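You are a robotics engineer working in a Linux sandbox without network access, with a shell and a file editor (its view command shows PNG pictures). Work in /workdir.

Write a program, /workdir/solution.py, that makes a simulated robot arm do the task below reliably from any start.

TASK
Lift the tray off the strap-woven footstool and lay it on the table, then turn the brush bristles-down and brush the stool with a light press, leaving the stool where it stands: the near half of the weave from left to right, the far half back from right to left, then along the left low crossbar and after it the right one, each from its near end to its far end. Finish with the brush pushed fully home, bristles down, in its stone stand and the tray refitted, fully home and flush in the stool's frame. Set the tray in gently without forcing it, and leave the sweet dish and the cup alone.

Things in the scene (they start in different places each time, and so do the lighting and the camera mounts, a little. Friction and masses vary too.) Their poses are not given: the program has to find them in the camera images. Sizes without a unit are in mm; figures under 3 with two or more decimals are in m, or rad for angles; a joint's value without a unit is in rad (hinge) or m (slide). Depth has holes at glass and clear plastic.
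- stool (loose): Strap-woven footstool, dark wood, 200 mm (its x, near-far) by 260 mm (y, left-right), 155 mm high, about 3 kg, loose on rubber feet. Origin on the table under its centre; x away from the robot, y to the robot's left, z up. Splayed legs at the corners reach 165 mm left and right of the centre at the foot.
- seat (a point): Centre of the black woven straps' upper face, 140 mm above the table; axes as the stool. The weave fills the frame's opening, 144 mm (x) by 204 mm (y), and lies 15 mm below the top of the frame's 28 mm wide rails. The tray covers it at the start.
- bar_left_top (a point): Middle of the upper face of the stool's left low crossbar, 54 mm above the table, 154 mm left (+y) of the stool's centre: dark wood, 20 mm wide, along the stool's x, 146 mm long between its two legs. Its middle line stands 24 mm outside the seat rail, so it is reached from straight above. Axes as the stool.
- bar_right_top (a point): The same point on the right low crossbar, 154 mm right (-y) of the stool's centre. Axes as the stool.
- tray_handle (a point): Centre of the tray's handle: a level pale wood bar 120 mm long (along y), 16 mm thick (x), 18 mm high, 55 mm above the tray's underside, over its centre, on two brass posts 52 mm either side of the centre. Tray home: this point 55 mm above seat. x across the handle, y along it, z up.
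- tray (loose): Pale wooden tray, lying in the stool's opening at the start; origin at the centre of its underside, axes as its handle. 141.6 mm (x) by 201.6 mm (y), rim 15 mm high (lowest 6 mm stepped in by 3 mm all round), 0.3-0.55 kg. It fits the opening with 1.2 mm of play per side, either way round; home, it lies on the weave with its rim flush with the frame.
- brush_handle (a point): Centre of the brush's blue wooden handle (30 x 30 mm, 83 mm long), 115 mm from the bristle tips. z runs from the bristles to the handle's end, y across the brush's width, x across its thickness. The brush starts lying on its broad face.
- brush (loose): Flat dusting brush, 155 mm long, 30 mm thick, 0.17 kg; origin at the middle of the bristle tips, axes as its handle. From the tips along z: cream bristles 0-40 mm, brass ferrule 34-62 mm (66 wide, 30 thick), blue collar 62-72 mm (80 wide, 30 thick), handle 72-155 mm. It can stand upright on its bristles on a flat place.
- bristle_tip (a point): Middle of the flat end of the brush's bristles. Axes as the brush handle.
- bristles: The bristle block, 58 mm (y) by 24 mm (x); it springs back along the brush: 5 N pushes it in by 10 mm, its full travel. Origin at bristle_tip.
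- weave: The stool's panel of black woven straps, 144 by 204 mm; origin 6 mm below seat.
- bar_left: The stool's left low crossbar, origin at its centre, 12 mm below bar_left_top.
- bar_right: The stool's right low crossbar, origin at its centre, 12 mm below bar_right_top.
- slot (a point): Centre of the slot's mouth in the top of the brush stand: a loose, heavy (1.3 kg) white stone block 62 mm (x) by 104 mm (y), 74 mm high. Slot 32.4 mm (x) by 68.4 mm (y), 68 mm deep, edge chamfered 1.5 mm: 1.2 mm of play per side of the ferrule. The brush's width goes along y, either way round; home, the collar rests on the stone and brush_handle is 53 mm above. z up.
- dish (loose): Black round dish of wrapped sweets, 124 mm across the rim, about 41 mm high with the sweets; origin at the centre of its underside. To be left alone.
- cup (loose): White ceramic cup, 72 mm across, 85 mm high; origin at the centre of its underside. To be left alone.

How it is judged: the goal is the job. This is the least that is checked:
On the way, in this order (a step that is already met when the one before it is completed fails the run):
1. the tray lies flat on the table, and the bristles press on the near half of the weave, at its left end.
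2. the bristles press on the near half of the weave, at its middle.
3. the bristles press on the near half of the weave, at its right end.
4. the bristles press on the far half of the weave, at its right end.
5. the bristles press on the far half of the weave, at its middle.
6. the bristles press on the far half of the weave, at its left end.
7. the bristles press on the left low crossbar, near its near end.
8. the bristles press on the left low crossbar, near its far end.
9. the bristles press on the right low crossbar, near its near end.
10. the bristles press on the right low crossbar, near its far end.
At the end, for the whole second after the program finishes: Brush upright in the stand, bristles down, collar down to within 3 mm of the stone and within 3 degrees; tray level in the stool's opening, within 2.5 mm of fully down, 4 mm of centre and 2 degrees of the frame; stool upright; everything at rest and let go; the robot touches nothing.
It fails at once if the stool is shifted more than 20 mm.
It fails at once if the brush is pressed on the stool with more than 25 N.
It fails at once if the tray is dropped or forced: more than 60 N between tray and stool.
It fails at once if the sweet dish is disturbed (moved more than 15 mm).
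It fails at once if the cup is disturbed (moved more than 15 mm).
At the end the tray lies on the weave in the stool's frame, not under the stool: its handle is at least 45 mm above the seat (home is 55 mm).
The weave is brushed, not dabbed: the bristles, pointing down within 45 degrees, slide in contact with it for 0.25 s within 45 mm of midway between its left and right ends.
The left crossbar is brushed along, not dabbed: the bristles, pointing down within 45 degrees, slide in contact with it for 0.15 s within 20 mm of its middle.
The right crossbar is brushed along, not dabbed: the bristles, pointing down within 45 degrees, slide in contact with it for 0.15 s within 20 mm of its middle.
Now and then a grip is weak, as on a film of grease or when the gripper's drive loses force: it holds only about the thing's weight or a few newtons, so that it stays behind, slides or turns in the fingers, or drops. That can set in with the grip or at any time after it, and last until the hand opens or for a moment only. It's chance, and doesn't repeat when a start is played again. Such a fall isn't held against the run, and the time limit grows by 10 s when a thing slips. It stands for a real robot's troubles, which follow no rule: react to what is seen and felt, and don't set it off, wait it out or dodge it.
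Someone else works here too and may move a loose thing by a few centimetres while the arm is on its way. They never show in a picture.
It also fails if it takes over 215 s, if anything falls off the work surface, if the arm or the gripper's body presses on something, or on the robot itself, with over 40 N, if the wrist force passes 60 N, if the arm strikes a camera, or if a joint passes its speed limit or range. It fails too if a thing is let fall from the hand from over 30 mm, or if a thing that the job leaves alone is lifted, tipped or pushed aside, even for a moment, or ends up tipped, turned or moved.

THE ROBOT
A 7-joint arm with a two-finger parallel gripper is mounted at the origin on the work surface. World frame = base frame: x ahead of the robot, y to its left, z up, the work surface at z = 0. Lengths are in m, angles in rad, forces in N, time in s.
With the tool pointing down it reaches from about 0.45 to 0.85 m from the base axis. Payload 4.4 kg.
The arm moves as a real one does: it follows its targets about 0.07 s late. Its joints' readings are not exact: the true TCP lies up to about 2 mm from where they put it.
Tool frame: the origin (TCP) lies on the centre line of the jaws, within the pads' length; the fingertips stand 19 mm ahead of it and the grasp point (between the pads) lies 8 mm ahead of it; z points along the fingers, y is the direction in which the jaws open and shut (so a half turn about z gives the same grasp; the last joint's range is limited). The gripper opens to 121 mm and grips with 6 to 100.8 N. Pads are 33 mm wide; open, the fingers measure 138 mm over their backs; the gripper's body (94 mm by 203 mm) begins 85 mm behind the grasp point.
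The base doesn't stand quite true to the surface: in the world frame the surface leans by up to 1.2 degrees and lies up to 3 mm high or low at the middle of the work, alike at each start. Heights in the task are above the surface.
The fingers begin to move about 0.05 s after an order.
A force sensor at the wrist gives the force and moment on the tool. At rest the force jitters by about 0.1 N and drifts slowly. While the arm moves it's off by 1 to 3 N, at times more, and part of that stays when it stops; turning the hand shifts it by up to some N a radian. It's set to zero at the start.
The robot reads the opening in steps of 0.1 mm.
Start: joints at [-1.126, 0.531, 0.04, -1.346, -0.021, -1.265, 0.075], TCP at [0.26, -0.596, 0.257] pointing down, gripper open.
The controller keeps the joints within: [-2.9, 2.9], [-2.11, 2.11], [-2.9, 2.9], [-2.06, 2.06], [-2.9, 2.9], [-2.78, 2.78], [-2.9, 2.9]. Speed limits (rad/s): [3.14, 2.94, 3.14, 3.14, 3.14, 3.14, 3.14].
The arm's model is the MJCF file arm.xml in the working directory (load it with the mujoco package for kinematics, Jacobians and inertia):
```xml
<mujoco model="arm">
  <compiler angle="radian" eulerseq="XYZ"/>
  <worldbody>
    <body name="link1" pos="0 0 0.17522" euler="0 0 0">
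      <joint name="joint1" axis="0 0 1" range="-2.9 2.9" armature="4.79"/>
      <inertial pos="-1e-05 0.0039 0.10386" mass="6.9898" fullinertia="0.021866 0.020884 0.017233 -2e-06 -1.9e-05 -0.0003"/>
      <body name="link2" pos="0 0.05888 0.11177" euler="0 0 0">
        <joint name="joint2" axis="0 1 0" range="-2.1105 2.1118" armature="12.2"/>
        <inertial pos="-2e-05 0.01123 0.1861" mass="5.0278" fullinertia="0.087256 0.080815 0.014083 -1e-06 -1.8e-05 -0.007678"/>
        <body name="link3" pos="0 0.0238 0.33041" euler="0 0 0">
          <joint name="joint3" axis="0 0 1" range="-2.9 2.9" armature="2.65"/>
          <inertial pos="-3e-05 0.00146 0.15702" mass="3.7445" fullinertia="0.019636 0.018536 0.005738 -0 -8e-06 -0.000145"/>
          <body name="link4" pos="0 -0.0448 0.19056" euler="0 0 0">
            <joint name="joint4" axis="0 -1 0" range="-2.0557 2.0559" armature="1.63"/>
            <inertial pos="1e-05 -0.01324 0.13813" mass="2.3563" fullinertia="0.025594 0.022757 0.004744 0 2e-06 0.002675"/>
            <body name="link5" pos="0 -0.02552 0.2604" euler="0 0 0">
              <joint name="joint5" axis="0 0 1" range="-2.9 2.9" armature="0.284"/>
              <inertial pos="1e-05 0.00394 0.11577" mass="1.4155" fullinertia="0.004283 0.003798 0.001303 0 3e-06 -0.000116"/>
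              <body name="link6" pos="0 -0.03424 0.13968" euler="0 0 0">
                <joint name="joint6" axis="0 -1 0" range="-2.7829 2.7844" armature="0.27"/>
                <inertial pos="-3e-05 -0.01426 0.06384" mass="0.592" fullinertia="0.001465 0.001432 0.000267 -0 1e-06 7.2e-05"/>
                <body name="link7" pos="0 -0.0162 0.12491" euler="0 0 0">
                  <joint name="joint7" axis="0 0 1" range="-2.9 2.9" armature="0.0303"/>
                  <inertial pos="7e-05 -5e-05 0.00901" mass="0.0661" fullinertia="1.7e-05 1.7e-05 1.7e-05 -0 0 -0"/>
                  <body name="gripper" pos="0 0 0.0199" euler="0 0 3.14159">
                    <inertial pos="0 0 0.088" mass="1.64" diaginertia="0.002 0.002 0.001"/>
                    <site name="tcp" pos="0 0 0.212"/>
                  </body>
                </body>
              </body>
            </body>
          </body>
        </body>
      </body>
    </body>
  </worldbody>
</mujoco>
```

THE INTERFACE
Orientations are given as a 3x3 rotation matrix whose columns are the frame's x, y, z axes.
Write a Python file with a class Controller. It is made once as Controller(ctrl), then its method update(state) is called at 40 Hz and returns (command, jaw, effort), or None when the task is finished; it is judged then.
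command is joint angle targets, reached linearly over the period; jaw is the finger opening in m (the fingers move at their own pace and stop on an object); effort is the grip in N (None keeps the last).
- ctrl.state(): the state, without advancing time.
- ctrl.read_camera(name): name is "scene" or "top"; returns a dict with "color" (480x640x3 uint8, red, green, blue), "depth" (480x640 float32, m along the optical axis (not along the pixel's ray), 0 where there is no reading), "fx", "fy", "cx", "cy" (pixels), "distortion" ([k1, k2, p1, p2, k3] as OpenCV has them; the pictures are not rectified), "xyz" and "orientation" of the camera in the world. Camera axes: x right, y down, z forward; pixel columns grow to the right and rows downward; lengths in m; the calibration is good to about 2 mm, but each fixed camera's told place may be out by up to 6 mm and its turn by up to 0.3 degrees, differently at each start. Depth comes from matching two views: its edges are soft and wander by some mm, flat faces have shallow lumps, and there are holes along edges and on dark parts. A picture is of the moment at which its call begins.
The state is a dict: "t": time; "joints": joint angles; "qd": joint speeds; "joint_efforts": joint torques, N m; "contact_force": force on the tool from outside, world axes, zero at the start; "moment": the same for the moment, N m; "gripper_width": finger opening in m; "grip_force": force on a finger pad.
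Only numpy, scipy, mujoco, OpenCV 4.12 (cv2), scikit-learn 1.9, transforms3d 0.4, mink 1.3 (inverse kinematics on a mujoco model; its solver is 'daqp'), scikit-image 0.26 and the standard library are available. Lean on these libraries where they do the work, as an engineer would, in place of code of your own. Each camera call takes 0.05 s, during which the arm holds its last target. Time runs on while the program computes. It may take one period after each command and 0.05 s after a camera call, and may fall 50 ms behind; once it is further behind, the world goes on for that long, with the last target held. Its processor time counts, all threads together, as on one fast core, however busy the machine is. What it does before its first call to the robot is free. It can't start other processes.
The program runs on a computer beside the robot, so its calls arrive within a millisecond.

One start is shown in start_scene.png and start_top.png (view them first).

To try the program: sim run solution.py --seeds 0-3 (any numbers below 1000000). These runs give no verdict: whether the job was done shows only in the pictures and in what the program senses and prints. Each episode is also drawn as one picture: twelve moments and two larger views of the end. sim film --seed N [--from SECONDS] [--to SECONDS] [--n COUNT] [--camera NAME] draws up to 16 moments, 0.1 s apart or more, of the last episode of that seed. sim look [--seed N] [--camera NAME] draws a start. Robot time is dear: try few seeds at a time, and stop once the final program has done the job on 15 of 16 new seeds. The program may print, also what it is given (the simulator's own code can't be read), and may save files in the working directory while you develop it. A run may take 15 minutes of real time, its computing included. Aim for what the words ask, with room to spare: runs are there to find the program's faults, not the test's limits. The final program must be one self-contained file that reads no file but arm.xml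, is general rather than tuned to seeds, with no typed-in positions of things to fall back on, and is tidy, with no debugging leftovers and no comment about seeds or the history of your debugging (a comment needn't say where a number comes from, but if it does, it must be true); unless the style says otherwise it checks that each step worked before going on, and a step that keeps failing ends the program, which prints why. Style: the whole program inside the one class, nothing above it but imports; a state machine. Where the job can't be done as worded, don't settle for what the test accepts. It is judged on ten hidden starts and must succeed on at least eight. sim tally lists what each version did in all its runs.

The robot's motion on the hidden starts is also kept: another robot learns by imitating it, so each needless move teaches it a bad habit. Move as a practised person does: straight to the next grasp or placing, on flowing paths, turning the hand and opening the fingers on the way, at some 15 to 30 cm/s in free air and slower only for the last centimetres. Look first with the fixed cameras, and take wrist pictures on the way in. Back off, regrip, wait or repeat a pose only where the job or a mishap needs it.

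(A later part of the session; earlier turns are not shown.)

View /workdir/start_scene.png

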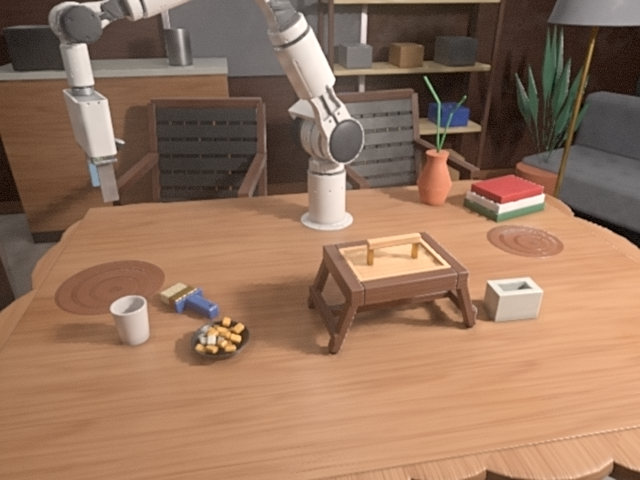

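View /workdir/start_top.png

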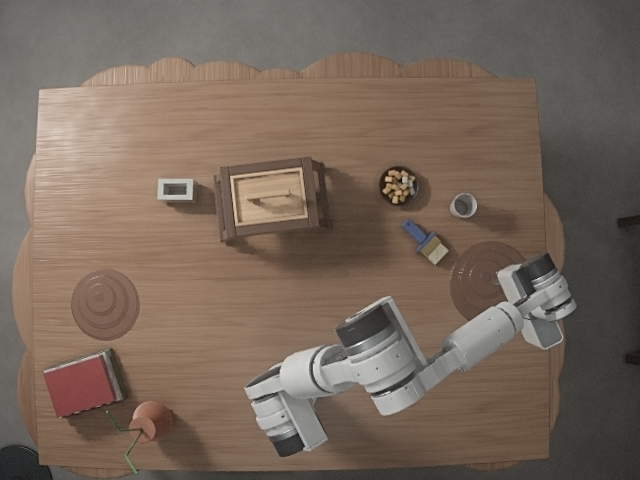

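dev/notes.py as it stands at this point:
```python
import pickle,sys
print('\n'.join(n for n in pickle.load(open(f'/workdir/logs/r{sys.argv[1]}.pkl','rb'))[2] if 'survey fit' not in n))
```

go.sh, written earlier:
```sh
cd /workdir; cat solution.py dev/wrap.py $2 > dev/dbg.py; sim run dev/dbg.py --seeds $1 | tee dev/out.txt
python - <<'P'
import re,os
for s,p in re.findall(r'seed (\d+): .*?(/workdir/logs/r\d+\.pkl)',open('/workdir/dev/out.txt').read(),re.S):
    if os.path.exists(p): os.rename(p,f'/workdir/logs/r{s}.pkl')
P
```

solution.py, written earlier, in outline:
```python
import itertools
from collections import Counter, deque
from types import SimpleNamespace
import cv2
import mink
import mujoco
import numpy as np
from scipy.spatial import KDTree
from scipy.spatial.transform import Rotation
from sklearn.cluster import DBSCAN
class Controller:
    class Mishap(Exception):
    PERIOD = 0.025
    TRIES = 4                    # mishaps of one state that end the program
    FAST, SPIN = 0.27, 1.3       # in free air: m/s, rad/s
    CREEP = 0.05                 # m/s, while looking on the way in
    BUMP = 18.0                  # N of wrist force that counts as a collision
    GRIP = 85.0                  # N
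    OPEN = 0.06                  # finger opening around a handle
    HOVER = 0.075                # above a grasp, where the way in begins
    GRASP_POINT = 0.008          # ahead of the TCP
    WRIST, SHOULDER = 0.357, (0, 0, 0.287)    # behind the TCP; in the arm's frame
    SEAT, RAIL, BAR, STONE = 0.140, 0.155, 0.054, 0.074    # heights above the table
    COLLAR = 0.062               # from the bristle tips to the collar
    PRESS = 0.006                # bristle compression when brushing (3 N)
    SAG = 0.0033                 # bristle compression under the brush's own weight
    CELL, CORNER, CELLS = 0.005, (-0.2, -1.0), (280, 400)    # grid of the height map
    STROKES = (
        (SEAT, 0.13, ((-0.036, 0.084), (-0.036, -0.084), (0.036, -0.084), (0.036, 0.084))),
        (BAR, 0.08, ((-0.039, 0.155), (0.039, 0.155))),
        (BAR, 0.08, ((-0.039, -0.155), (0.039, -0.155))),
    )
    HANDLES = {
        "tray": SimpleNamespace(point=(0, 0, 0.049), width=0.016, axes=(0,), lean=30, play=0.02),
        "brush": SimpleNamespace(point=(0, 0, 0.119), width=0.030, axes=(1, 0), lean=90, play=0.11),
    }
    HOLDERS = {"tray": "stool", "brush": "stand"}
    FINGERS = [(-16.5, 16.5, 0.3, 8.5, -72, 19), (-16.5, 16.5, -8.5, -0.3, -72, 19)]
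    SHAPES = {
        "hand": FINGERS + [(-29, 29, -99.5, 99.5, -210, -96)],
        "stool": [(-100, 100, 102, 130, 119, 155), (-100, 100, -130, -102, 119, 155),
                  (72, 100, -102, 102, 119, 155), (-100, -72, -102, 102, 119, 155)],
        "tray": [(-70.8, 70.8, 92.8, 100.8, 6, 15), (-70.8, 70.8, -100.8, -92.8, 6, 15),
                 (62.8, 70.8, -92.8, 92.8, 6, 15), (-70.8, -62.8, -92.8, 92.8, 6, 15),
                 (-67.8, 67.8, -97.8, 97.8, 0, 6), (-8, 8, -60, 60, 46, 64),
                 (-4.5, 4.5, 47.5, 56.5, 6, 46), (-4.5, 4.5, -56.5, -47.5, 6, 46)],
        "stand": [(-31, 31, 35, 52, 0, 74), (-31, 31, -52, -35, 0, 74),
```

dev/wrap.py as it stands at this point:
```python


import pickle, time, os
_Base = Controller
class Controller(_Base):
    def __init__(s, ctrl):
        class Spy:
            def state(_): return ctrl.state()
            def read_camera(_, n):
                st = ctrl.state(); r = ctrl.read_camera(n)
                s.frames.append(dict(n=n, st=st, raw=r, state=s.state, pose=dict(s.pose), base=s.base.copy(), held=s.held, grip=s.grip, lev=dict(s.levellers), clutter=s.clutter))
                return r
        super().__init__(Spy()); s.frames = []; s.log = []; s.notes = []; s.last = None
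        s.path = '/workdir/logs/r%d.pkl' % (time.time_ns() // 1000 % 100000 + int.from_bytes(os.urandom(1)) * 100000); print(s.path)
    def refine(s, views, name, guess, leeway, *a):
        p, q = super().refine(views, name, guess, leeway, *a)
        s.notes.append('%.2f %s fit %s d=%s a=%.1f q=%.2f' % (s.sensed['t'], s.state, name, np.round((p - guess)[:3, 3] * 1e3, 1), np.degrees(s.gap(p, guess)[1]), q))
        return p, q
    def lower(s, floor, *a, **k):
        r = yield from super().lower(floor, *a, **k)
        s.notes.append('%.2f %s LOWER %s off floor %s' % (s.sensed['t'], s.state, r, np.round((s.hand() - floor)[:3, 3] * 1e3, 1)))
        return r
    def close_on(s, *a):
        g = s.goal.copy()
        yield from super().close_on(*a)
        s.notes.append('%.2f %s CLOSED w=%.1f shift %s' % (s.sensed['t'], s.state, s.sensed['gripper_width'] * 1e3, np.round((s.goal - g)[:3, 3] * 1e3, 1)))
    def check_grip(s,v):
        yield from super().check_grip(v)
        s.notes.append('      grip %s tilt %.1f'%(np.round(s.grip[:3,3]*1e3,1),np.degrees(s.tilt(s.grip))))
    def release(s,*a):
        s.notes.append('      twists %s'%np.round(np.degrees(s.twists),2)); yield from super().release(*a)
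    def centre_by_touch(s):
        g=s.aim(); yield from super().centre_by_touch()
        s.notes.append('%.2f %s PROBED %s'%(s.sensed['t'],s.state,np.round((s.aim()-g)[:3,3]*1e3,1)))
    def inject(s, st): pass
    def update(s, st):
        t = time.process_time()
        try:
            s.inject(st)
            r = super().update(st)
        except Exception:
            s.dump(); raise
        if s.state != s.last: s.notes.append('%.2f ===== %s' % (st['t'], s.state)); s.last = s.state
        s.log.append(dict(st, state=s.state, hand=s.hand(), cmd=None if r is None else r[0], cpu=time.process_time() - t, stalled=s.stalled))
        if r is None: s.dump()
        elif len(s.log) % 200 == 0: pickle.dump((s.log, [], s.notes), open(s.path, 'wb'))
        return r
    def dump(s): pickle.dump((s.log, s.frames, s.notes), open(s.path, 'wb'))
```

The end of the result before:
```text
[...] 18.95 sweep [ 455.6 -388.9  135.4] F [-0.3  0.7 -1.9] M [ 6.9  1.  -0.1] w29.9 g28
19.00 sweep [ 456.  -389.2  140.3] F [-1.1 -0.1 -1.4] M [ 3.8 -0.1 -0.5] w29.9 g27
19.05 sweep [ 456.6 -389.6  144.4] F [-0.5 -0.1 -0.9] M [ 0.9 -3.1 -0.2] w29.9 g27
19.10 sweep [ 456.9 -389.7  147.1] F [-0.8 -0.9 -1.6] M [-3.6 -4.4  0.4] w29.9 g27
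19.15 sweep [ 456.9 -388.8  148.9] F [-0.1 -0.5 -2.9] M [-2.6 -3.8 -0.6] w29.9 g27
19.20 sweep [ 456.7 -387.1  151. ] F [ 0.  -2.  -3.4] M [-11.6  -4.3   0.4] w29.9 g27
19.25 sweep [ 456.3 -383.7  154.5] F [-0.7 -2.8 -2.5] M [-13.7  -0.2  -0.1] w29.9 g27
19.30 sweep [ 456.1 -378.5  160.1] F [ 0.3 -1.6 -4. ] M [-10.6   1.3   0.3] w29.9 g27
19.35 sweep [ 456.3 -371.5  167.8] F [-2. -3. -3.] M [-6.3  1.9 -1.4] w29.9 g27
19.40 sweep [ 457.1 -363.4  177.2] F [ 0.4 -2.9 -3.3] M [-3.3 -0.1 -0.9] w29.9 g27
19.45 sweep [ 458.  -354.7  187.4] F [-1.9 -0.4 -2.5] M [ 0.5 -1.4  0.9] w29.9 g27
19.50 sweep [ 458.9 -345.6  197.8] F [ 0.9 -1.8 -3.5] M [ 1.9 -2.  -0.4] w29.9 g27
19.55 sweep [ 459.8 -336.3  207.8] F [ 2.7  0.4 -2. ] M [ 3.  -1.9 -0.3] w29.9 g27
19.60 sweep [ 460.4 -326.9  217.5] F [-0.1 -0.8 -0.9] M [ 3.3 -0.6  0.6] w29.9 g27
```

```bash
cd /workdir/dev && python - <<'E'
s=open('wrap.py').read()
s=s.replace("    def dump(s): pickle.dump((s.log, s.frames, s.notes), open(s.path, 'wb'))","    def dump(s): pickle.dump((s.log, s.frames if len(s.frames) < 21 else s.frames[:2] + s.frames[-18:], s.notes), open(s.path, 'wb'))")
open('wrap.py','w').write(s)
E
cat > depth.py <<'E'
_B4=Controller
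class Controller(_B4):
    def lift(s,h):
        if s.held=='brush' and s.gripped_from_end(s.grip):
            rng=np.random.default_rng(1); place=s.aim()
            for k in range(48):
                up=(0,.012,.024,-0.0)[k%4] if k%4<3 else .019
                yield from s.release(0.042)
                dx=rng.uniform(-2,2)*1e-3
                p=s.raised(place,up)@s.frame((dx,0,0),np.radians(rng.uniform(-.4,.4,3)))
                yield from s.go(p,.1,ramp=.2)
                yield from s.close_on('brush')
                f=[]
                leg=s.start(s.raised(s.aim(),.02),.12)
                for _ in range(30):
                    yield
                    f.append((s.sensed['grip_force'],s.sensed['gripper_width']))
                f=np.array(f)
                print('up %.0f dx %.1f min %.0f end %.0f w %.1f..%.1f'%(up*1e3,dx*1e3,f[3:,0].min(),f[-1,0],f[3:,1].min()*1e3,f[3:,1].max()*1e3))
                yield from s.go(s.raised(s.aim(),-.02),.08,ramp=.2)
                yield from s.pause(.1)
            s.mishaps[s.state]=9; raise s.Mishap('end of test')
        yield from super().lift(h)
    def report(s,n):
        if 'weak' not in str(n): super().report(n)
E
bash go.sh 3 dev/depth.py | sort -k2,2n -s
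```

```text
  peaks (forces smoothed over 0.04 s; joint_speed as a share of its limit): {'wrist_N': 9.91, 'joint_speed': 0.51}; upsets: ['brush was moved 25 mm at 0.9 s']
  printed:
    /workdir/logs/r5593291.pkl
    up 0 dx 0.0 min 38 end 38 w 29.8..29.9
    up 0 dx -1.5 min 85 end 85 w 29.8..29.8
    up 0 dx 0.5 min 85 end 85 w 29.8..29.8
    up 0 dx -1.4 min 45 end 45 w 29.6..29.9
    up 0 dx 1.3 min 85 end 85 w 29.8..29.8
    up 0 dx 0.6 min 85 end 85 w 29.8..29.8
    up 0 dx -1.6 min 85 end 85 w 29.6..29.6
    up 0 dx -1.0 min 85 end 85 w 29.6..29.6
    up 0 dx -0.9 min 85 end 85 w 29.6..29.6
    up 0 dx 0.0 min 85 end 85 w 29.6..29.6
    up 0 dx -0.4 min 85 end 85 w 29.6..29.6
    up 0 dx -1.9 min 85 end 85 w 29.6..29.6
    119.6 s, stand_brush: end of test
    119.6 s, stand_brush: giving up after 4 tries
1 run
seed 3: ran (121.02 s, 0.59 s of it while the program computed)
seed 3 drawn, picture: /workdir/pics/film_27_3.png
    up 12 dx -0.8 min 85 end 85 w 29.8..29.8
    up 12 dx 1.0 min 85 end 85 w 29.8..29.8
    up 12 dx -1.8 min 85 end 85 w 29.6..29.8
    up 12 dx -1.2 min 85 end 85 w 29.6..29.6
    up 12 dx 1.2 min 85 end 85 w 29.8..29.8
    up 12 dx 1.3 min 85 end 85 w 29.8..29.8
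    up 12 dx 0.6 min 85 end 85 w 29.8..29.8
    up 12 dx -0.5 min 85 end 85 w 29.6..29.6
    up 12 dx 1.9 min 85 end 85 w 29.6..29.6
    up 12 dx 0.1 min 85 end 85 w 29.6..29.6
    up 12 dx 0.1 min 85 end 85 w 29.6..29.6
    up 12 dx 1.0 min 85 end 85 w 29.6..29.6
    up 19 dx -0.7 min 85 end 85 w 29.8..29.8
    up 19 dx -1.4 min 19 end 19 w 29.8..29.9
    up 19 dx 1.4 min 85 end 85 w 29.8..29.8
    up 19 dx -0.9 min 85 end 85 w 29.8..29.8
    up 19 dx 0.7 min 85 end 85 w 29.8..29.8
    up 19 dx -0.4 min 85 end 85 w 29.8..29.8
    up 19 dx 2.0 min 85 end 85 w 29.8..29.8
    up 19 dx -0.2 min 85 end 85 w 29.6..29.6
    up 19 dx -1.7 min 85 end 85 w 29.6..29.6
    up 19 dx -1.2 min 85 end 85 w 29.6..29.6
    up 19 dx 0.6 min 85 end 85 w 29.6..29.6
    up 19 dx 1.4 min 85 end 85 w 29.6..29.6
    up 24 dx 0.2 min 85 end 85 w 29.8..29.8
    up 24 dx 1.8 min 85 end 85 w 29.8..29.8
    up 24 dx 0.6 min 85 end 85 w 29.8..29.8
    up 24 dx 1.4 min 85 end 85 w 29.8..29.8
    up 24 dx 1.6 min 85 end 85 w 29.8..29.8
    up 24 dx -0.5 min 85 end 85 w 29.6..29.6
    up 24 dx 1.2 min 85 end 85 w 29.8..29.8
    up 24 dx 0.3 min 85 end 85 w 29.6..29.6
    up 24 dx 0.4 min 85 end 85 w 29.6..29.6
    up 24 dx -0.8 min 85 end 85 w 29.6..29.6
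    up 24 dx -1.2 min 85 end 85 w 29.6..29.6
    up 24 dx -1.9 min 85 end 85 w 29.6..29.6
```

```bash
cd /workdir/dev && python - <<'E'
import pickle,numpy as np
L=pickle.load(open('/workdir/logs/r3.pkl','rb'))[0]
g=np.array([s['grip_force'] for s in L]);t=np.array([s['t'] for s in L])
i=0
while i<len(L)-10:
    if g[i]>80 and g[i+1]<75 and g[i+6]>5:
        print([ (round(s['t'],2),round(s['hand'][2,3]*1e3,1),int(s['grip_force']),round(s['gripper_width']*1e3,1)) for s in L[i-6:i+70:3]]);print();i+=70
    i+=1
E
sim --help | head -40
```

```text
[(19.38, np.float64(128.6), 84, 29.8), (19.46, np.float64(135.4), 84, 29.8), (19.53, np.float64(141.8), 84, 29.8), (19.61, np.float64(144.7), 39, 29.9), (19.68, np.float64(144.9), 38, 29.9), (19.76, np.float64(144.7), 38, 29.9), (19.83, np.float64(144.4), 38, 29.9), (19.91, np.float64(144.2), 38, 29.9), (19.98, np.float64(143.8), 38, 29.9), (20.06, np.float64(141.6), 38, 29.9), (20.13, np.float64(136.7), 38, 29.9), (20.21, np.float64(130.6), 38, 29.9), (20.28, np.float64(125.1), 38, 29.9), (20.36, np.float64(122.7), 38, 29.9), (20.43, np.float64(122.7), 38, 29.9), (20.51, np.float64(123.0), 38, 29.9), (20.58, np.float64(123.9), 0, 36.5), (20.66, np.float64(127.0), 0, 40.9), (20.73, np.float64(132.6), 0, 41.7), (20.81, np.float64(136.5), 0, 42.0), (20.88, np.float64(137.1), 0, 41.6), (20.96, np.float64(136.7), 0, 39.2), (21.03, np.float64(136.3), 0, 36.4), (21.11, np.float64(136.0), 0, 33.4), (21.18, np.float64(135.8), 0, 30.5), (21.26, np.float64(135.8), 84, 29.8)]

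[(33.78, np.float64(142.6), 58, 29.8), (33.86, np.float64(142.6), 84, 29.8), (33.93, np.float64(142.6), 84, 29.8), (34.01, np.float64(144.2), 20, 29.9), (34.08, np.float64(149.4), 18, 29.9), (34.16, np.float64(156.6), 18, 29.9), (34.23, np.float64(162.1), 18, 29.9), (34.31, np.float64(163.8), 18, 29.9), (34.38, np.float64(163.7), 18, 29.9), (34.46, np.float64(163.4), 18, 29.9), (34.53, np.float64(163.2), 18, 29.9), (34.61, np.float64(163.0), 18, 29.9), (34.68, np.float64(162.4), 18, 29.9), (34.76, np.float64(159.4), 18, 29.9), (34.83, np.float64(153.8), 18, 29.9), (34.91, np.float64(147.6), 18, 29.9), (34.98, np.float64(143.0), 18, 29.9), (35.06, np.float64(141.7), 18, 29.9), (35.13, np.float64(141.8), 18, 29.9), (35.21, np.float64(142.0), 0, 31.2), (35.28, np.float64(141.3), 0, 38.8), (35.36, np.float64(137.3), 0, 41.3), (35.43, np.float64(130.6), 0, 41.9), (35.51, np.float64(124.7), 0, 42.0), (35.58, np.float64(122.5), 0, 42.0), (35.66, np.float64(122.6), 0, 40.9)]

[(44.38, np.float64(123.5), 57, 29.8), (44.46, np.float64(123.5), 84, 29.6), (44.53, np.float64(123.8), 84, 29.6), (44.61, np.float64(125.9), 45, 29.9), (44.68, np.float64(131.1), 44, 29.9), (44.76, np.float64(138.2), 44, 29.9), (44.83, np.float64(143.5), 44, 29.9), (44.91, np.float64(145.1), 44, 29.9), (44.98, np.float64(144.9), 44, 29.9), (45.06, np.float64(144.6), 44, 29.9), (45.13, np.float64(144.2), 44, 29.9), (45.21, np.float64(144.0), 44, 29.9), (45.28, np.float64(143.4), 44, 29.9), (45.36, np.float64(140.4), 44, 29.9), (45.43, np.float64(134.8), 44, 29.9), (45.51, np.float64(128.6), 44, 29.9), (45.58, np.float64(123.9), 44, 29.9), (45.66, np.float64(122.6), 44, 29.9), (45.73, np.float64(122.8), 44, 29.9), (45.81, np.float64(123.1), 0, 31.0), (45.88, np.float64(124.4), 0, 38.8), (45.96, np.float64(128.9), 0, 41.3), (46.03, np.float64(134.3), 0, 41.9), (46.11, np.float64(136.8), 0, 42.0), (46.18, np.float64(136.8), 0, 40.9), (46.26, np.float64(136.6), 0, 38.4)]

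usage: sim [-h] {run,look,film,tally} ...

positional arguments:
  {run,look,film,tally}

options:
  -h, --help            show this help message and exit
```

```bash
cd /workdir/dev && cat fr.py off.py; python - <<'E'
import pickle
for r in (2,4,5,6):
    F=pickle.load(open(f'/workdir/logs/r{r}.pkl','rb'))[1]
    print(r,[(round(f['st']['t'],1),f['n'][0],f['state'][:6]) for f in F])
E
```

```text
from off import *
def frames(r): return pickle.load(open(f'/workdir/logs/r{r}.pkl','rb'))[1]
def at(f):
    V=Controller(C({f['n']:f['raw'],'st':f['st']}));V.levellers=dict(f['lev']);V.base=f['base'].copy();V.pose=dict(f['pose']);V.held=f['held'];V.grip=f['grip'];V.sensed=f['st'];V.clutter=f['clutter']
    V.command.update(f['st']['joints']);V.goal=V.tcp(f['st']['joints']);V.scene_camera=V.picture('scene') if f['n']=='scene' else None;return V
def ov(V,view,names,S=4,pad=10,box=None):
    pts=[]
    for n in names:
        m=V.models[n];pose=V.pose[n];vis=V.in_sight(view,n,pose,m.edges)&V.distinct(view,m,pose)
        px=V.project(view,V.apply(np.linalg.inv(view.pose)@pose,m.edges))[0];pts.append((px,vis))
    px=np.vstack([p for p,_ in pts]);x0,y0=np.maximum(px.min(0).astype(int)-pad,0);x1,y1=px.max(0).astype(int)+pad
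    S=min(S,640/(y1-y0),520/(x1-x0))
    im=cv2.resize(view.colour[y0:y1,x0:x1,::-1].astype('u1'),None,fx=S,fy=S,interpolation=cv2.INTER_CUBIC)
    for (px,vis),c in zip(pts,((0,255,0),(0,0,255),(255,255,0))):
        for p in px[vis]: cv2.circle(im,tuple(np.rint((p-[x0,y0]+.5)*S-.5).astype(int)),1,c,-1)
    return im
if __name__=='__main__':
    F=[f for f in frames(sys.argv[1]) if f['n']=='scene'];ims=[]
    for f,g in zip(F[1:],F[2:]+[F[-1]]):
        V=at(f);view=run(V.look());n=f['held'] or ('brush' if 'brush' in f['state'] else 'tray')
        if V.held:
            run(V.check_grip(view));print(f['state'],'grip',V.grip[:3,3]*1e3,np.degrees(V.tilt(V.grip)).round(1))
        elif f['state'].startswith('take'): run(V.follow_loose(view,n))
        im=ov(V,view,['hand',n]);cv2.putText(im,'%.1f %s'%(f['st']['t'],f['state']),(5,20),0,.6,(255,255,255),2);ims.append(im)
    sheet(ims[:16],4,'dev/a.png')
    D=[]
    for f in F:
        V=at(F[-1]);V.ctrl.d['scene']=f['raw'];v=V.picture('scene');u,w=np.meshgrid(np.arange(640),np.arange(480));r=np.dstack([(u-v.centre[0])/v.focal[0],(w-v.centre[1])/v.focal[1],u*0+1])
        h=V.apply(v.pose,r*v.depth[...,None])[...,2];h[(abs(h)>.012)|(v.depth==0)]=np.nan;D.append(h)
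    h=np.nanmean(D,0);cv2.imwrite('dev/b.png',cv2.applyColorMap(np.clip(np.nan_to_num(h,nan=-1)/.004*127+127,0,255).astype('u1'),cv2.COLORMAP_TURBO))
import sys,os,time;sys.path.insert(0,'/workdir');os.chdir('/workdir')
from u import *
from solution import Controller
from t1 import overlay,sheet
np.set_printoptions(precision=1,suppress=True,linewidth=200)
class C:
    def __init__(s,d): s.d=d;s.i=0
    def read_camera(s,n): return s.d[n][s.i] if isinstance(s.d[n],list) else s.d[n]
    def state(s): return s.d['st']
def run(g):
    try:
        while 1: next(g)
    except StopIteration as e: return e.value
def surveyed(k,i=0):
    d=load(k);c=C(d);c.i=i;V=Controller(c);V.sensed=d['st'];V.command.update(d['st']['joints']);V.goal=V.tcp(d['st']['joints'])
    t=time.process_time();r=run(V.survey());return V,r,time.process_time()-t
yw=lambda T,ax=0:np.degrees(np.arctan2(T[1,ax],T[0,ax]))
if __name__=='__main__':
  ims=[]
  for k in range(12):
    for i in (0,1):
        V,r,t=surveyed(k,i)
        print(k,r,'%.2f'%t,*[f"{n} {V.pose[n][:3,3]*1e3} {yw(V.pose[n],2*(n=='brush')):.1f}" for n in('stool','stand','brush')])
    t=time.process_time();sp=V.free_spot();t1=time.process_time();g=run(V.plan_grasp('brush'));T=V.pose['brush']@g
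    print('    spot',sp[:3,3]*1e3,'%.3f'%(t1-t),'tilt %.0f'%(180-np.degrees(V.tilt(T))),'xaz %.0f'%yw(T),T[:3,3]*1e3,'%.3f'%(time.process_time()-t1))
    ims.append(cv2.applyColorMap(np.clip(V.height_map(None)[::-1,::-1]*1200,0,255).astype('u1'),cv2.COLORMAP_TURBO))
  sheet(ims,4,'dev/a.png')
2 [(0.0, 's', 'survey'), (0.1, 't', 'survey'), (3.5, 's', 'take_t'), (7.7, 's', 'lay_tr'), (11.7, 's', 'take_b'), (12.6, 's', 'take_b'), (15.9, 's', 'stand_'), (17.9, 's', 'stand_'), (21.3, 's', 'sweep'), (27.4, 's', 'sweep'), (32.5, 's', 'sweep'), (37.9, 's', 'stow_b'), (42.9, 's', 'take_t'), (46.8, 's', 'fit_tr'), (49.9, 's', 'finish')]
4 [(0.0, 's', 'survey'), (0.1, 't', 'survey'), (3.6, 's', 'take_t'), (7.7, 's', 'lay_tr'), (12.0, 's', 'take_b'), (15.3, 's', 'stand_'), (17.2, 's', 'stand_'), (20.6, 's', 'sweep'), (26.8, 's', 'sweep'), (31.8, 's', 'sweep'), (32.5, 's', 'recove'), (33.8, 's', 'stand_'), (35.1, 's', 'stand_'), (37.1, 's', 'sweep'), (43.1, 's', 'stow_b'), (44.1, 's', 'recove'), (46.1, 's', 'stand_'), (46.8, 's', 'stand_'), (48.2, 's', 'stand_'), (50.9, 's', 'stow_b'), (56.4, 's', 'take_t'), (57.6, 's', 'recove'), (57.7, 't', 'recove'), (62.8, 's', 'recove'), (62.9, 't', 'recove'), (65.5, 's', 'recove'), (65.6, 't', 'recove'), (68.2, 's', 'recove'), (68.3, 't', 'recove')]
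5 [(0.0, 's', 'survey'), (0.1, 't', 'survey'), (3.7, 's', 'take_t'), (7.8, 's', 'lay_tr'), (12.2, 's', 'take_b'), (15.5, 's', 'stand_'), (17.4, 's', 'stand_'), (20.9, 's', 'sweep'), (27.1, 's', 'sweep'), (32.1, 's', 'sweep'), (37.0, 's', 'stow_b'), (42.2, 's', 'take_t'), (46.1, 's', 'fit_tr'), (49.2, 's', 'finish')]
6 [(0.0, 's', 'survey'), (0.1, 't', 'survey'), (3.6, 's', 'take_t'), (7.8, 's', 'lay_tr'), (12.0, 's', 'take_b'), (16.3, 's', 'recove'), (16.4, 't', 'recove'), (19.0, 's', 'take_b'), (22.6, 's', 'stand_'), (24.7, 's', 'stand_'), (27.1, 's', 'recove'), (27.1, 't', 'recove'), (28.6, 's', 'take_b'), (32.9, 's', 'sweep'), (39.0, 's', 'sweep'), (44.1, 's', 'sweep'), (49.4, 's', 'stow_b'), (53.6, 's', 'take_b'), (53.7, 't', 'take_b'), (57.5, 's', 'recove'), (57.6, 't', 'recove'), (60.6, 's', 'take_t'), (64.5, 's', 'fit_tr'), (67.6, 's', 'finish')]
```

```bash
cd /workdir/dev && cat > o15.py <<'E'
from fr import *
for r in (0,1,2,4,5,6):
    F=frames(r); spot=None
    for f in F[2:]:
        if f['state']=='take_brush' and spot is None: spot=f['pose']['tray']
    for f in F[2:]:
        if f['n']!='scene' or f['held']: continue
        try:
            V=at(f);v=run(V.look())
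        except Exception as e: print(e);continue
        o=[]
        for n,g,l in (('brush',V.home('brush'),'bh'),('tray',V.home('tray'),'th'),('tray',spot,'ts')):
            p,q=V.refine([v],n,g,V.FREE);o.append('%s%s q%.2f s%.2f d%2.0f'%(l,'*' if V.gap(g,V.pose[n])[0]<.02 else ' ',q,V.score([v],n,p[None])[0],V.gap(p,g)[0]*1e3))
        print(r,'%5.1f'%f['st']['t'],f['state'][:6],' | '.join(o))
E
OMP_NUM_THREADS=1 python o15.py; OMP_NUM_THREADS=1 python off.py | grep -v "^. take\|^.. take" ; OMP_NUM_THREADS=1 python off.py | grep "take" | awk 'NR%2' 
```

```text
0   3.4 take_t bh  q0.49 s-0.09 d36 | th* q0.88 s0.43 d 3 | ts  q0.46 s0.11 d 9
0   6.4 recove bh  q0.46 s-0.15 d35 | th* q0.87 s0.48 d 2 | ts  q0.46 s0.04 d 9
0   8.0 take_t bh  q0.52 s-0.09 d35 | th* q0.86 s0.43 d 2 | ts  q0.46 s0.12 d10
0  16.0 take_b bh  q0.52 s-0.16 d27 | th  q0.69 s0.09 d10 | ts* q0.86 s0.57 d 2
0  21.1 stand_ bh  q0.35 s-0.16 d26 | th  q0.69 s0.11 d10 | ts* q0.86 s0.62 d 2
0  48.0 take_t bh* q0.88 s0.28 d 2 | th  q0.70 s0.05 d13 | ts* q0.86 s0.56 d 2
0  62.8 finish bh* q0.95 s0.32 d 2 | th* q0.87 s0.47 d 2 | ts  q0.47 s0.13 d10
1   3.7 take_t bh  q0.33 s-0.30 d31 | th* q0.86 s0.47 d 1 | ts  q0.50 s0.07 d14
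1  12.6 take_b bh  q0.36 s-0.25 d29 | th  q0.65 s0.06 d12 | ts* q0.83 s0.65 d 2
1  17.7 stand_ bh  q0.34 s-0.36 d32 | th  q0.66 s0.11 d14 | ts* q0.83 s0.71 d 2
1  48.5 take_t bh* q0.82 s0.15 d 8 | th  q0.71 s0.06 d14 | ts* q0.79 s0.65 d 2
1  85.1 finish bh* q0.82 s0.15 d 5 | th* q0.84 s0.39 d 1 | ts  q0.50 s0.09 d14
2   3.5 take_t bh  q0.47 s-0.10 d35 | th* q0.83 s0.43 d 2 | ts  q0.47 s0.12 d13
2  11.7 take_b bh  q0.47 s-0.10 d36 | th  q0.70 s0.19 d11 | ts* q0.86 s0.66 d 0
2  12.6 take_b bh  q0.50 s-0.12 d35 | th  q0.70 s0.15 d10 | ts* q0.87 s0.67 d 0
2  17.9 stand_ bh  q0.36 s-0.14 d23 | th  q0.69 s0.21 d10 | ts* q0.88 s0.63 d 0
2  42.9 take_t bh* q0.93 s0.33 d 4 | th  q0.69 s0.12 d12 | ts* q0.87 s0.61 d 1
2  49.9 finish bh* q0.93 s0.31 d 3 | th* q0.83 s0.47 d 2 | ts  q0.47 s0.07 d13
4   3.6 take_t bh  q0.40 s-0.37 d35 | th* q0.83 s0.46 d 1 | ts  q0.44 s0.07 d12
4  12.0 take_b bh  q0.40 s-0.31 d34 | th  q0.73 s0.13 d15 | ts* q0.82 s0.49 d 2
4  17.2 stand_ bh  q0.41 s-0.36 d36 | th  q0.73 s0.10 d14 | ts* q0.83 s0.55 d 2
4  35.1 stand_ bh  q0.39 s-0.29 d35 | th  q0.70 s0.07 d11 | ts* q0.82 s0.58 d 2
4  48.2 stand_ bh  q0.41 s-0.36 d34 | th  q0.69 s0.08 d13 | ts* q0.83 s0.49 d 2
4  56.4 take_t bh* q0.80 s0.27 d 2 | th  q0.69 s0.02 d12 | ts* q0.83 s0.61 d 2
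4  57.6 recove bh* q0.77 s0.13 d 2 | th  q0.69 s0.06 d13 | ts* q0.83 s0.55 d 1
4  62.8 recove bh* q0.78 s0.18 d 4 | th  q0.74 s0.14 d13 | ts* q0.82 s0.51 d 2
4  65.5 recove bh* q0.79 s0.18 d 4 | th  q0.72 s0.09 d13 | ts* q0.82 s0.59 d 2
4  68.2 recove bh* q0.79 s0.20 d 2 | th  q0.70 s0.12 d13 | ts* q0.84 s0.60 d 2
5   3.7 take_t bh  q0.37 s-0.18 d24 | th* q0.83 s0.54 d 2 | ts  q0.43 s0.08 d11
5  12.2 take_b bh  q0.35 s-0.23 d24 | th  q0.73 s0.04 d17 | ts* q0.86 s0.56 d 1
5  17.4 stand_ bh  q0.40 s-0.13 d27 | th  q0.75 s0.02 d17 | ts* q0.85 s0.55 d 1
5  42.2 take_t bh* q0.85 s0.06 d 6 | th  q0.67 s0.05 d19 | ts* q0.86 s0.54 d 0
5  49.2 finish bh* q0.86 s0.23 d 4 | th* q0.80 s0.46 d 1 | ts  q0.43 s0.06 d11
6   3.6 take_t bh  q0.48 s-0.11 d38 | th* q0.86 s0.49 d 0 | ts  q0.49 s0.11 d13
6  12.0 take_b bh  q0.44 s-0.21 d35 | th  q0.65 s0.04 d 9 | ts* q0.88 s0.65 d 2
6  16.3 recove bh  q0.51 s-0.14 d30 | th  q0.66 s0.11 d 9 | ts* q0.89 s0.67 d 1
6  19.0 take_b bh  q0.47 s-0.17 d30 | th  q0.68 s0.13 d10 | ts* q0.88 s0.72 d 1
6  24.7 stand_ bh  q0.53 s-0.18 d34 | th  q0.67 s0.08 d 9 | ts* q0.89 s0.74 d 1
6  27.1 recove bh  q0.57 s-0.15 d32 | th  q0.66 s0.10 d 9 | ts* q0.87 s0.65 d 1
6  28.6 take_b bh  q0.57 s-0.14 d30 | th  q0.65 s0.08 d 9 | ts* q0.88 s0.69 d 1
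6  53.6 take_b bh* q0.94 s0.39 d 4 | th  q0.69 s0.02 d 9 | ts* q0.87 s0.64 d 1
6  57.5 recove bh* q0.94 s0.35 d 3 | th  q0.66 s0.06 d 9 | ts* q0.88 s0.68 d 1
6  60.6 take_t bh* q0.95 s0.35 d 4 | th  q0.74 s0.10 d13 | ts* q0.88 s0.67 d 1
6  67.6 finish bh* q0.94 s0.31 d 3 | th* q0.89 s0.52 d 1 | ts  q0.46 s0.15 d13
    spot [769.3 -78.   -0. ] 0.037 tilt 30 xaz -151 [ 466.2 -363.6   28.7] 0.037
    spot [767.3  95.5  -0. ] 0.038 tilt 40 xaz 43 [ 456.1 -383.3   29.2] 0.037
    spot [787.8   2.4  -0. ] 0.038 tilt 40 xaz 34 [ 437.1 -349.9   29.2] 0.038
    spot [751.  -63.5  -0. ] 0.038 tilt 40 xaz 33 [ 447.8 -365.4   29.2] 0.038
    spot [751.6 -17.5  -0. ] 0.039 tilt 40 xaz 44 [ 465.9 -379.8   29.2] 0.039
    spot [785.3 -45.4  -0. ] 0.039 tilt 40 xaz 42 [ 470.1 -358.2   29.2] 0.038
    spot [765.9 -31.1   0. ] 0.039 tilt 20 xaz -127 [ 437.7 -371.9   34.8] 0.038
    spot [772.5  11.4  -0. ] 0.039 tilt 40 xaz -142 [ 475.8 -368.1   29.2] 0.038
    spot [762.3  80.5  -0. ] 0.039 tilt 40 xaz -144 [ 438.4 -375.    29.2] 0.037
    spot [784.1  12.1  -0. ] 0.039 tilt 40 xaz -149 [ 434.1 -383.3   29.2] 0.037
    spot [743.7 -57.6  -0. ] 0.037 tilt 40 xaz 43 [ 475.2 -358.2   29.2] 0.038
    spot [796.4 -64.5  -0. ] 0.040 tilt 30 xaz -141 [ 457.  -338.6   28.7] 0.038
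0 take_tray 0.49 stool [550.9 -23.4   0. ] -13.9 stand [ 633.2 -324.7   -0. ] -15.3 brush [ 354.9 -425.4   15. ] 28.9
1 take_tray 0.43 stool [547.9  45.3   0. ] 12.9 stand [603.5 330.8  -0. ] -3.0 brush [ 361.3 -473.2   15. ] 43.4
2 take_tray 0.44 stool [563.6  26.5   0. ] -6.1 stand [ 618.1 -328.     0. ] 16.1 brush [ 328.8 -424.1   15. ] 34.4
3 take_tray 0.45 stool [530.7 -17.9   0. ] -11.7 stand [ 636.1 -316.3   -0. ] 6.3 brush [ 338.7 -437.2   15. ] 33.3
4 take_tray 0.91 stool [527.  -27.7   0. ] 2.5 stand [608.  317.8  -0. ] 20.5 brush [ 371.3 -470.7   15. ] 43.8
5 take_tray 0.42 stool [565.1   1.    0. ] -11.9 stand [604.5 328.6  -0. ] -6.4 brush [ 373.2 -446.1   15. ] 42.4
6 take_tray 0.43 stool [541.5 -17.8   0. ] -3.4 stand [ 597.5 -336.8    0. ] 13.3 brush [ 361.2 -472.2   15. ] 52.2
7 take_tray 0.42 stool [549.6  42.9   0. ] -8.1 stand [598.1 315.7  -0. ] 1.8 brush [ 371.5 -447.7   15. ] 37.3
8 take_tray 1.09 stool [539.5  47.6   0. ] 8.4 stand [600.6 299.1  -0. ] -3.5 brush [ 333.4 -452.8   15. ] 36.6
9 take_tray 0.44 stool [561.5 -19.3   0. ] 8.0 stand [ 608.  -315.5    0. ] 13.8 brush [ 322.2 -451.    15. ] 30.9
10 take_tray 0.40 stool [524.4  -6.4   0. ] -13.2 stand [611.8 298.4  -0. ] 13.2 brush [ 379.8 -447.7   15. ] 43.4
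11 take_tray 0.42 stool [574.8 -25.5   0. ] -10.0 stand [621.  329.1  -0. ] 20.5 brush [ 357.6 -417.8   15. ] 38.5
```

```bash
cd /workdir/dev && python - <<'E'
import pickle,numpy as np,itertools
for r in (0,1,2,4,5,6):
    L=pickle.load(open(f'/workdir/logs/r{r}.pkl','rb'))[0]
    o=[]
    for k,g in itertools.groupby(L,lambda s:s['state']):
        g=list(g);F=np.array([s['contact_force'] for s in g])
        if len(F)>2:
            F=(F[1:]+F[:-1])/2;o.append('%s %.1f/%.1f'%(k[:7],np.linalg.norm(F,axis=1).max(),F[:,2].max()))
    print(r,*o)
import cv2
L=pickle.load(open('/workdir/logs/r5.pkl','rb'))[0]
t=np.array([s['t'] for s in L]);P=np.array([s['hand'] for s in L])
import sys;sys.path.insert(0,'/workdir');import os;os.chdir('/workdir')
from solution import Controller
V=Controller(None);P=np.array([V.tcp(s['joints']) for s in L])
v=np.linalg.norm(np.diff(P[:,:3,3],axis=0),axis=1)/np.diff(t)
w=np.array([V.gap(a,b)[1] for a,b in zip(P,P[1:])])/np.diff(t)
im=np.full((720,1500,3),255,'u1')
for row in (0,1):
    y0=340+row*360
    for arr,c,k in ((v,(0,0,0),900),(w,(255,0,0),200),(np.array([s['gripper_width'] for s in L[1:]]),(0,160,0),1500),(P[1:,2,3],(0,0,255),800)):
        cv2.polylines(im,[np.c_[(t[1:]-25*row)*60,y0-arr*k].astype('i4')],False,c,1)
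    for s in range(25): cv2.putText(im,str(s+25*row),(s*60,y0+15),0,.4,(0,0,0))
cv2.imwrite('/workdir/dev/a.png',im)
E
```

View /workdir/dev/a.png

```text
0 survey 0.2/0.1 take_tr 9.0/6.8 recover 13.1/8.7 take_tr 10.5/5.6 lay_tra 7.8/3.4 take_br 5.5/2.1 stand_b 6.1/2.1 sweep 5.8/2.8 stow_br 9.8/9.0 take_tr 7.3/2.4 fit_tra 11.9/10.6 finish 4.7/1.9
1 survey 0.1/0.1 take_tr 7.9/3.0 lay_tra 7.0/1.7 take_br 5.6/3.6 stand_b 7.2/1.2 sweep 13.2/12.6 stow_br 7.2/7.1 take_tr 6.6/3.9 fit_tra 8.4/5.3 recover 6.4/-3.2 fit_tra 13.5/13.1 finish 2.9/2.0
2 survey 0.1/0.1 take_tr 7.7/2.1 lay_tra 10.0/9.7 take_br 3.3/2.9 stand_b 4.5/1.2 sweep 4.8/3.4 stow_br 11.9/11.5 take_tr 7.6/2.0 fit_tra 14.8/14.2 finish 2.5/1.8
4 survey 0.3/0.2 take_tr 7.1/2.0 lay_tra 11.4/10.9 take_br 5.1/2.2 stand_b 5.8/1.7 sweep 6.0/3.2 recover 3.5/-1.3 stand_b 5.0/0.6 sweep 5.1/3.2 stow_br 5.0/0.6 recover 4.7/-0.6 stand_b 4.0/0.8 stow_br 12.1/12.1 take_tr 4.5/2.1 recover 5.3/2.5
5 survey 0.5/0.1 take_tr 7.6/3.3 lay_tra 8.8/8.6 take_br 3.4/3.0 stand_b 6.2/2.8 sweep 6.2/4.4 stow_br 11.3/11.2 take_tr 7.1/2.8 fit_tra 13.4/13.0 finish 3.9/1.5
6 survey 0.1/0.1 take_tr 6.4/2.8 lay_tra 12.8/12.6 take_br 4.3/2.8 stand_b 3.8/2.4 recover 3.6/3.5 take_br 3.7/2.4 stand_b 4.0/2.0 recover 3.1/1.7 take_br 3.1/0.9 sweep 5.6/2.9 stow_br 4.4/3.0 take_br 4.7/4.3 recover 2.6/1.5 take_tr 6.8/3.2 fit_tra 13.0/12.2 finish 4.4/2.2
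```

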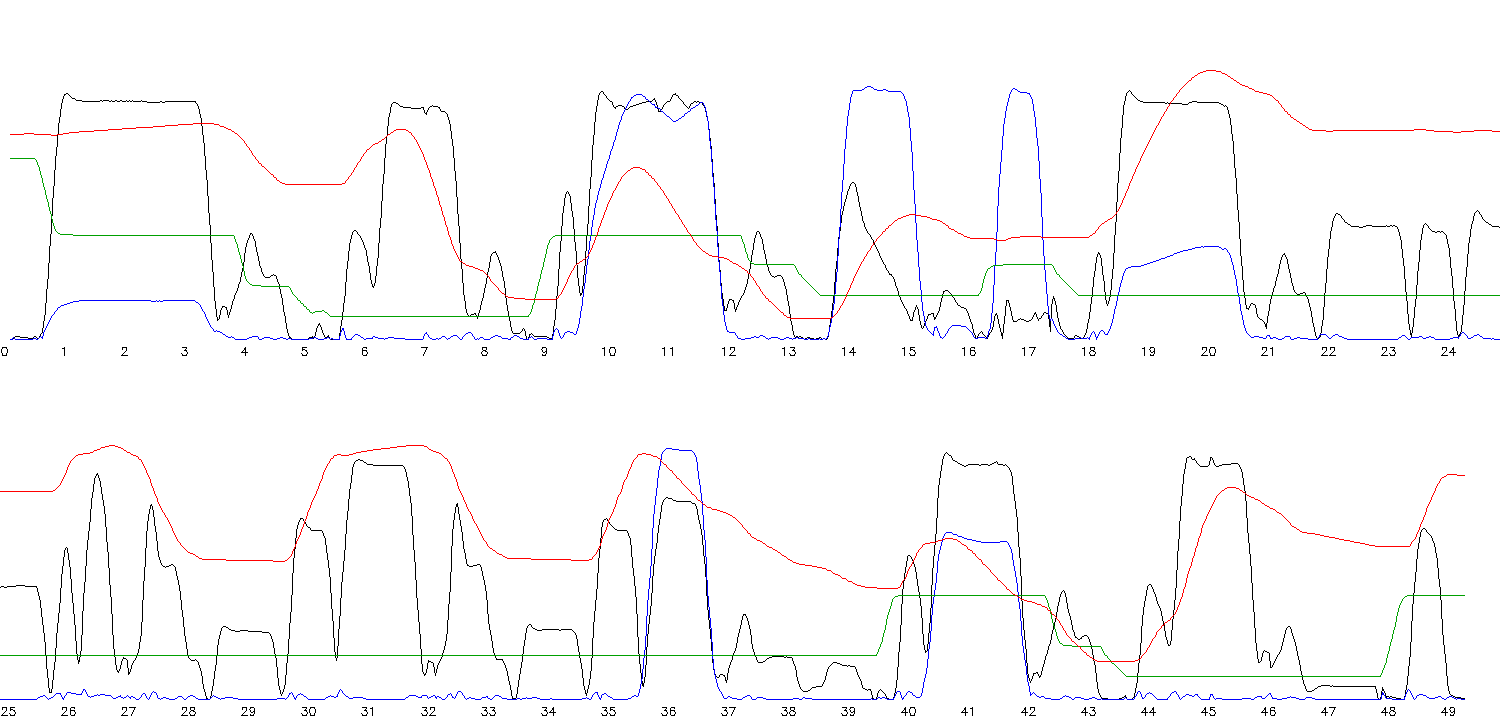

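```bash
cd /workdir/dev && python - <<'E'
import pickle,numpy as np
L=pickle.load(open(f'/workdir/logs/r1.pkl','rb'))[0]
print([(round(s['t'],2),np.round(s['hand'][:3,3]*1e3).tolist(),round(s['contact_force'][2],1)) for s in L if s['state']=='sweep' and s['contact_force'][2]>5][::2])
E
python notes.py 1 | grep -A3 "sweep fit" | head -40
```

```text
[(24.46, [598.0, -31.0, 263.0], np.float64(10.3)), (24.51, [600.0, -30.0, 263.0], np.float64(8.9)), (24.56, [602.0, -30.0, 263.0], np.float64(8.4)), (34.23, [559.0, -112.0, 178.0], np.float64(7.0)), (34.28, [563.0, -111.0, 178.0], np.float64(8.5)), (34.33, [566.0, -111.0, 178.0], np.float64(7.8)), (34.38, [570.0, -110.0, 178.0], np.float64(6.8)), (34.43, [574.0, -109.0, 178.0], np.float64(6.8)), (34.48, [578.0, -108.0, 178.0], np.float64(7.7)), (34.53, [581.0, -107.0, 178.0], np.float64(7.8)), (34.58, [585.0, -106.0, 178.0], np.float64(8.3)), (34.63, [589.0, -106.0, 178.0], np.float64(9.0)), (34.68, [592.0, -105.0, 178.0], np.float64(7.8)), (34.73, [596.0, -104.0, 178.0], np.float64(7.0)), (34.78, [600.0, -103.0, 178.0], np.float64(7.3)), (34.83, [604.0, -102.0, 178.0], np.float64(7.0)), (34.88, [607.0, -101.0, 178.0], np.float64(6.1)), (34.93, [611.0, -101.0, 178.0], np.float64(8.3)), (34.98, [615.0, -100.0, 178.0], np.float64(10.0)), (35.03, [617.0, -99.0, 178.0], np.float64(11.3)), (35.08, [619.0, -99.0, 178.0], np.float64(12.5)), (35.13, [620.0, -99.0, 178.0], np.float64(10.6))]
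21.18 sweep fit hand d=[-0.4  1.6 -0.5] a=0.0 q=0.81
21.26 sweep fit brush d=[ 0.3 -1.4  1.9] a=0.9 q=0.80
21.28 sweep fit brush d=[ 0.1 -0.4  1.9] a=0.0 q=0.81
      grip [  0.9  -0.  129.5] tilt 180.0
21.33 sweep fit stool d=[-0.7 -0.5 -0. ] a=0.4 q=0.82
21.36 sweep fit stool d=[ 0.3  0.1 -0. ] a=0.1 q=0.84
27.33 sweep fit hand d=[-0.2  1.1 -1. ] a=0.0 q=0.81
27.41 sweep fit brush d=[ 0.2 -0.7  0.5] a=1.4 q=0.77
27.43 sweep fit brush d=[-0.2  0.7  0.7] a=0.0 q=0.76
      grip [  1.2  -0.  129.2] tilt 180.0
27.48 sweep fit stool d=[-0.7 -0.3 -0. ] a=0.3 q=0.82
27.51 sweep fit stool d=[ 0.4  0.1 -0. ] a=0.0 q=0.85
32.43 sweep fit hand d=[-0.2  0.8  0.6] a=0.0 q=0.72
32.51 sweep fit brush d=[-0.1  0.3 -1.9] a=1.0 q=0.68
32.53 sweep fit brush d=[-0.1  0.2 -1.9] a=1.0 q=0.69
32.53 sweep fit brush d=[-0.1  0.2  6. ] a=1.1 q=0.71
32.53 sweep fit brush d=[-0.7  3.   3.7] a=3.9 q=0.61
32.53 sweep fit brush d=[ 0.1 -0.6 -1.8] a=0.0 q=0.65
      grip [  1.   -0.  129.8] tilt 180.0
32.66 sweep fit stool d=[-1.1 -0.3 -0. ] a=0.3 q=0.79
32.68 sweep fit stool d=[ 0.4  0.1 -0. ] a=0.0 q=0.81
35.86 ===== stow_brush
38.16 stow_brush fit hand d=[-2.6  1.2 -1.4] a=0.0 q=0.80
38.23 stow_brush fit brush d=[ 2.6 -0.1 -0.1] a=1.1 q=0.90
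```

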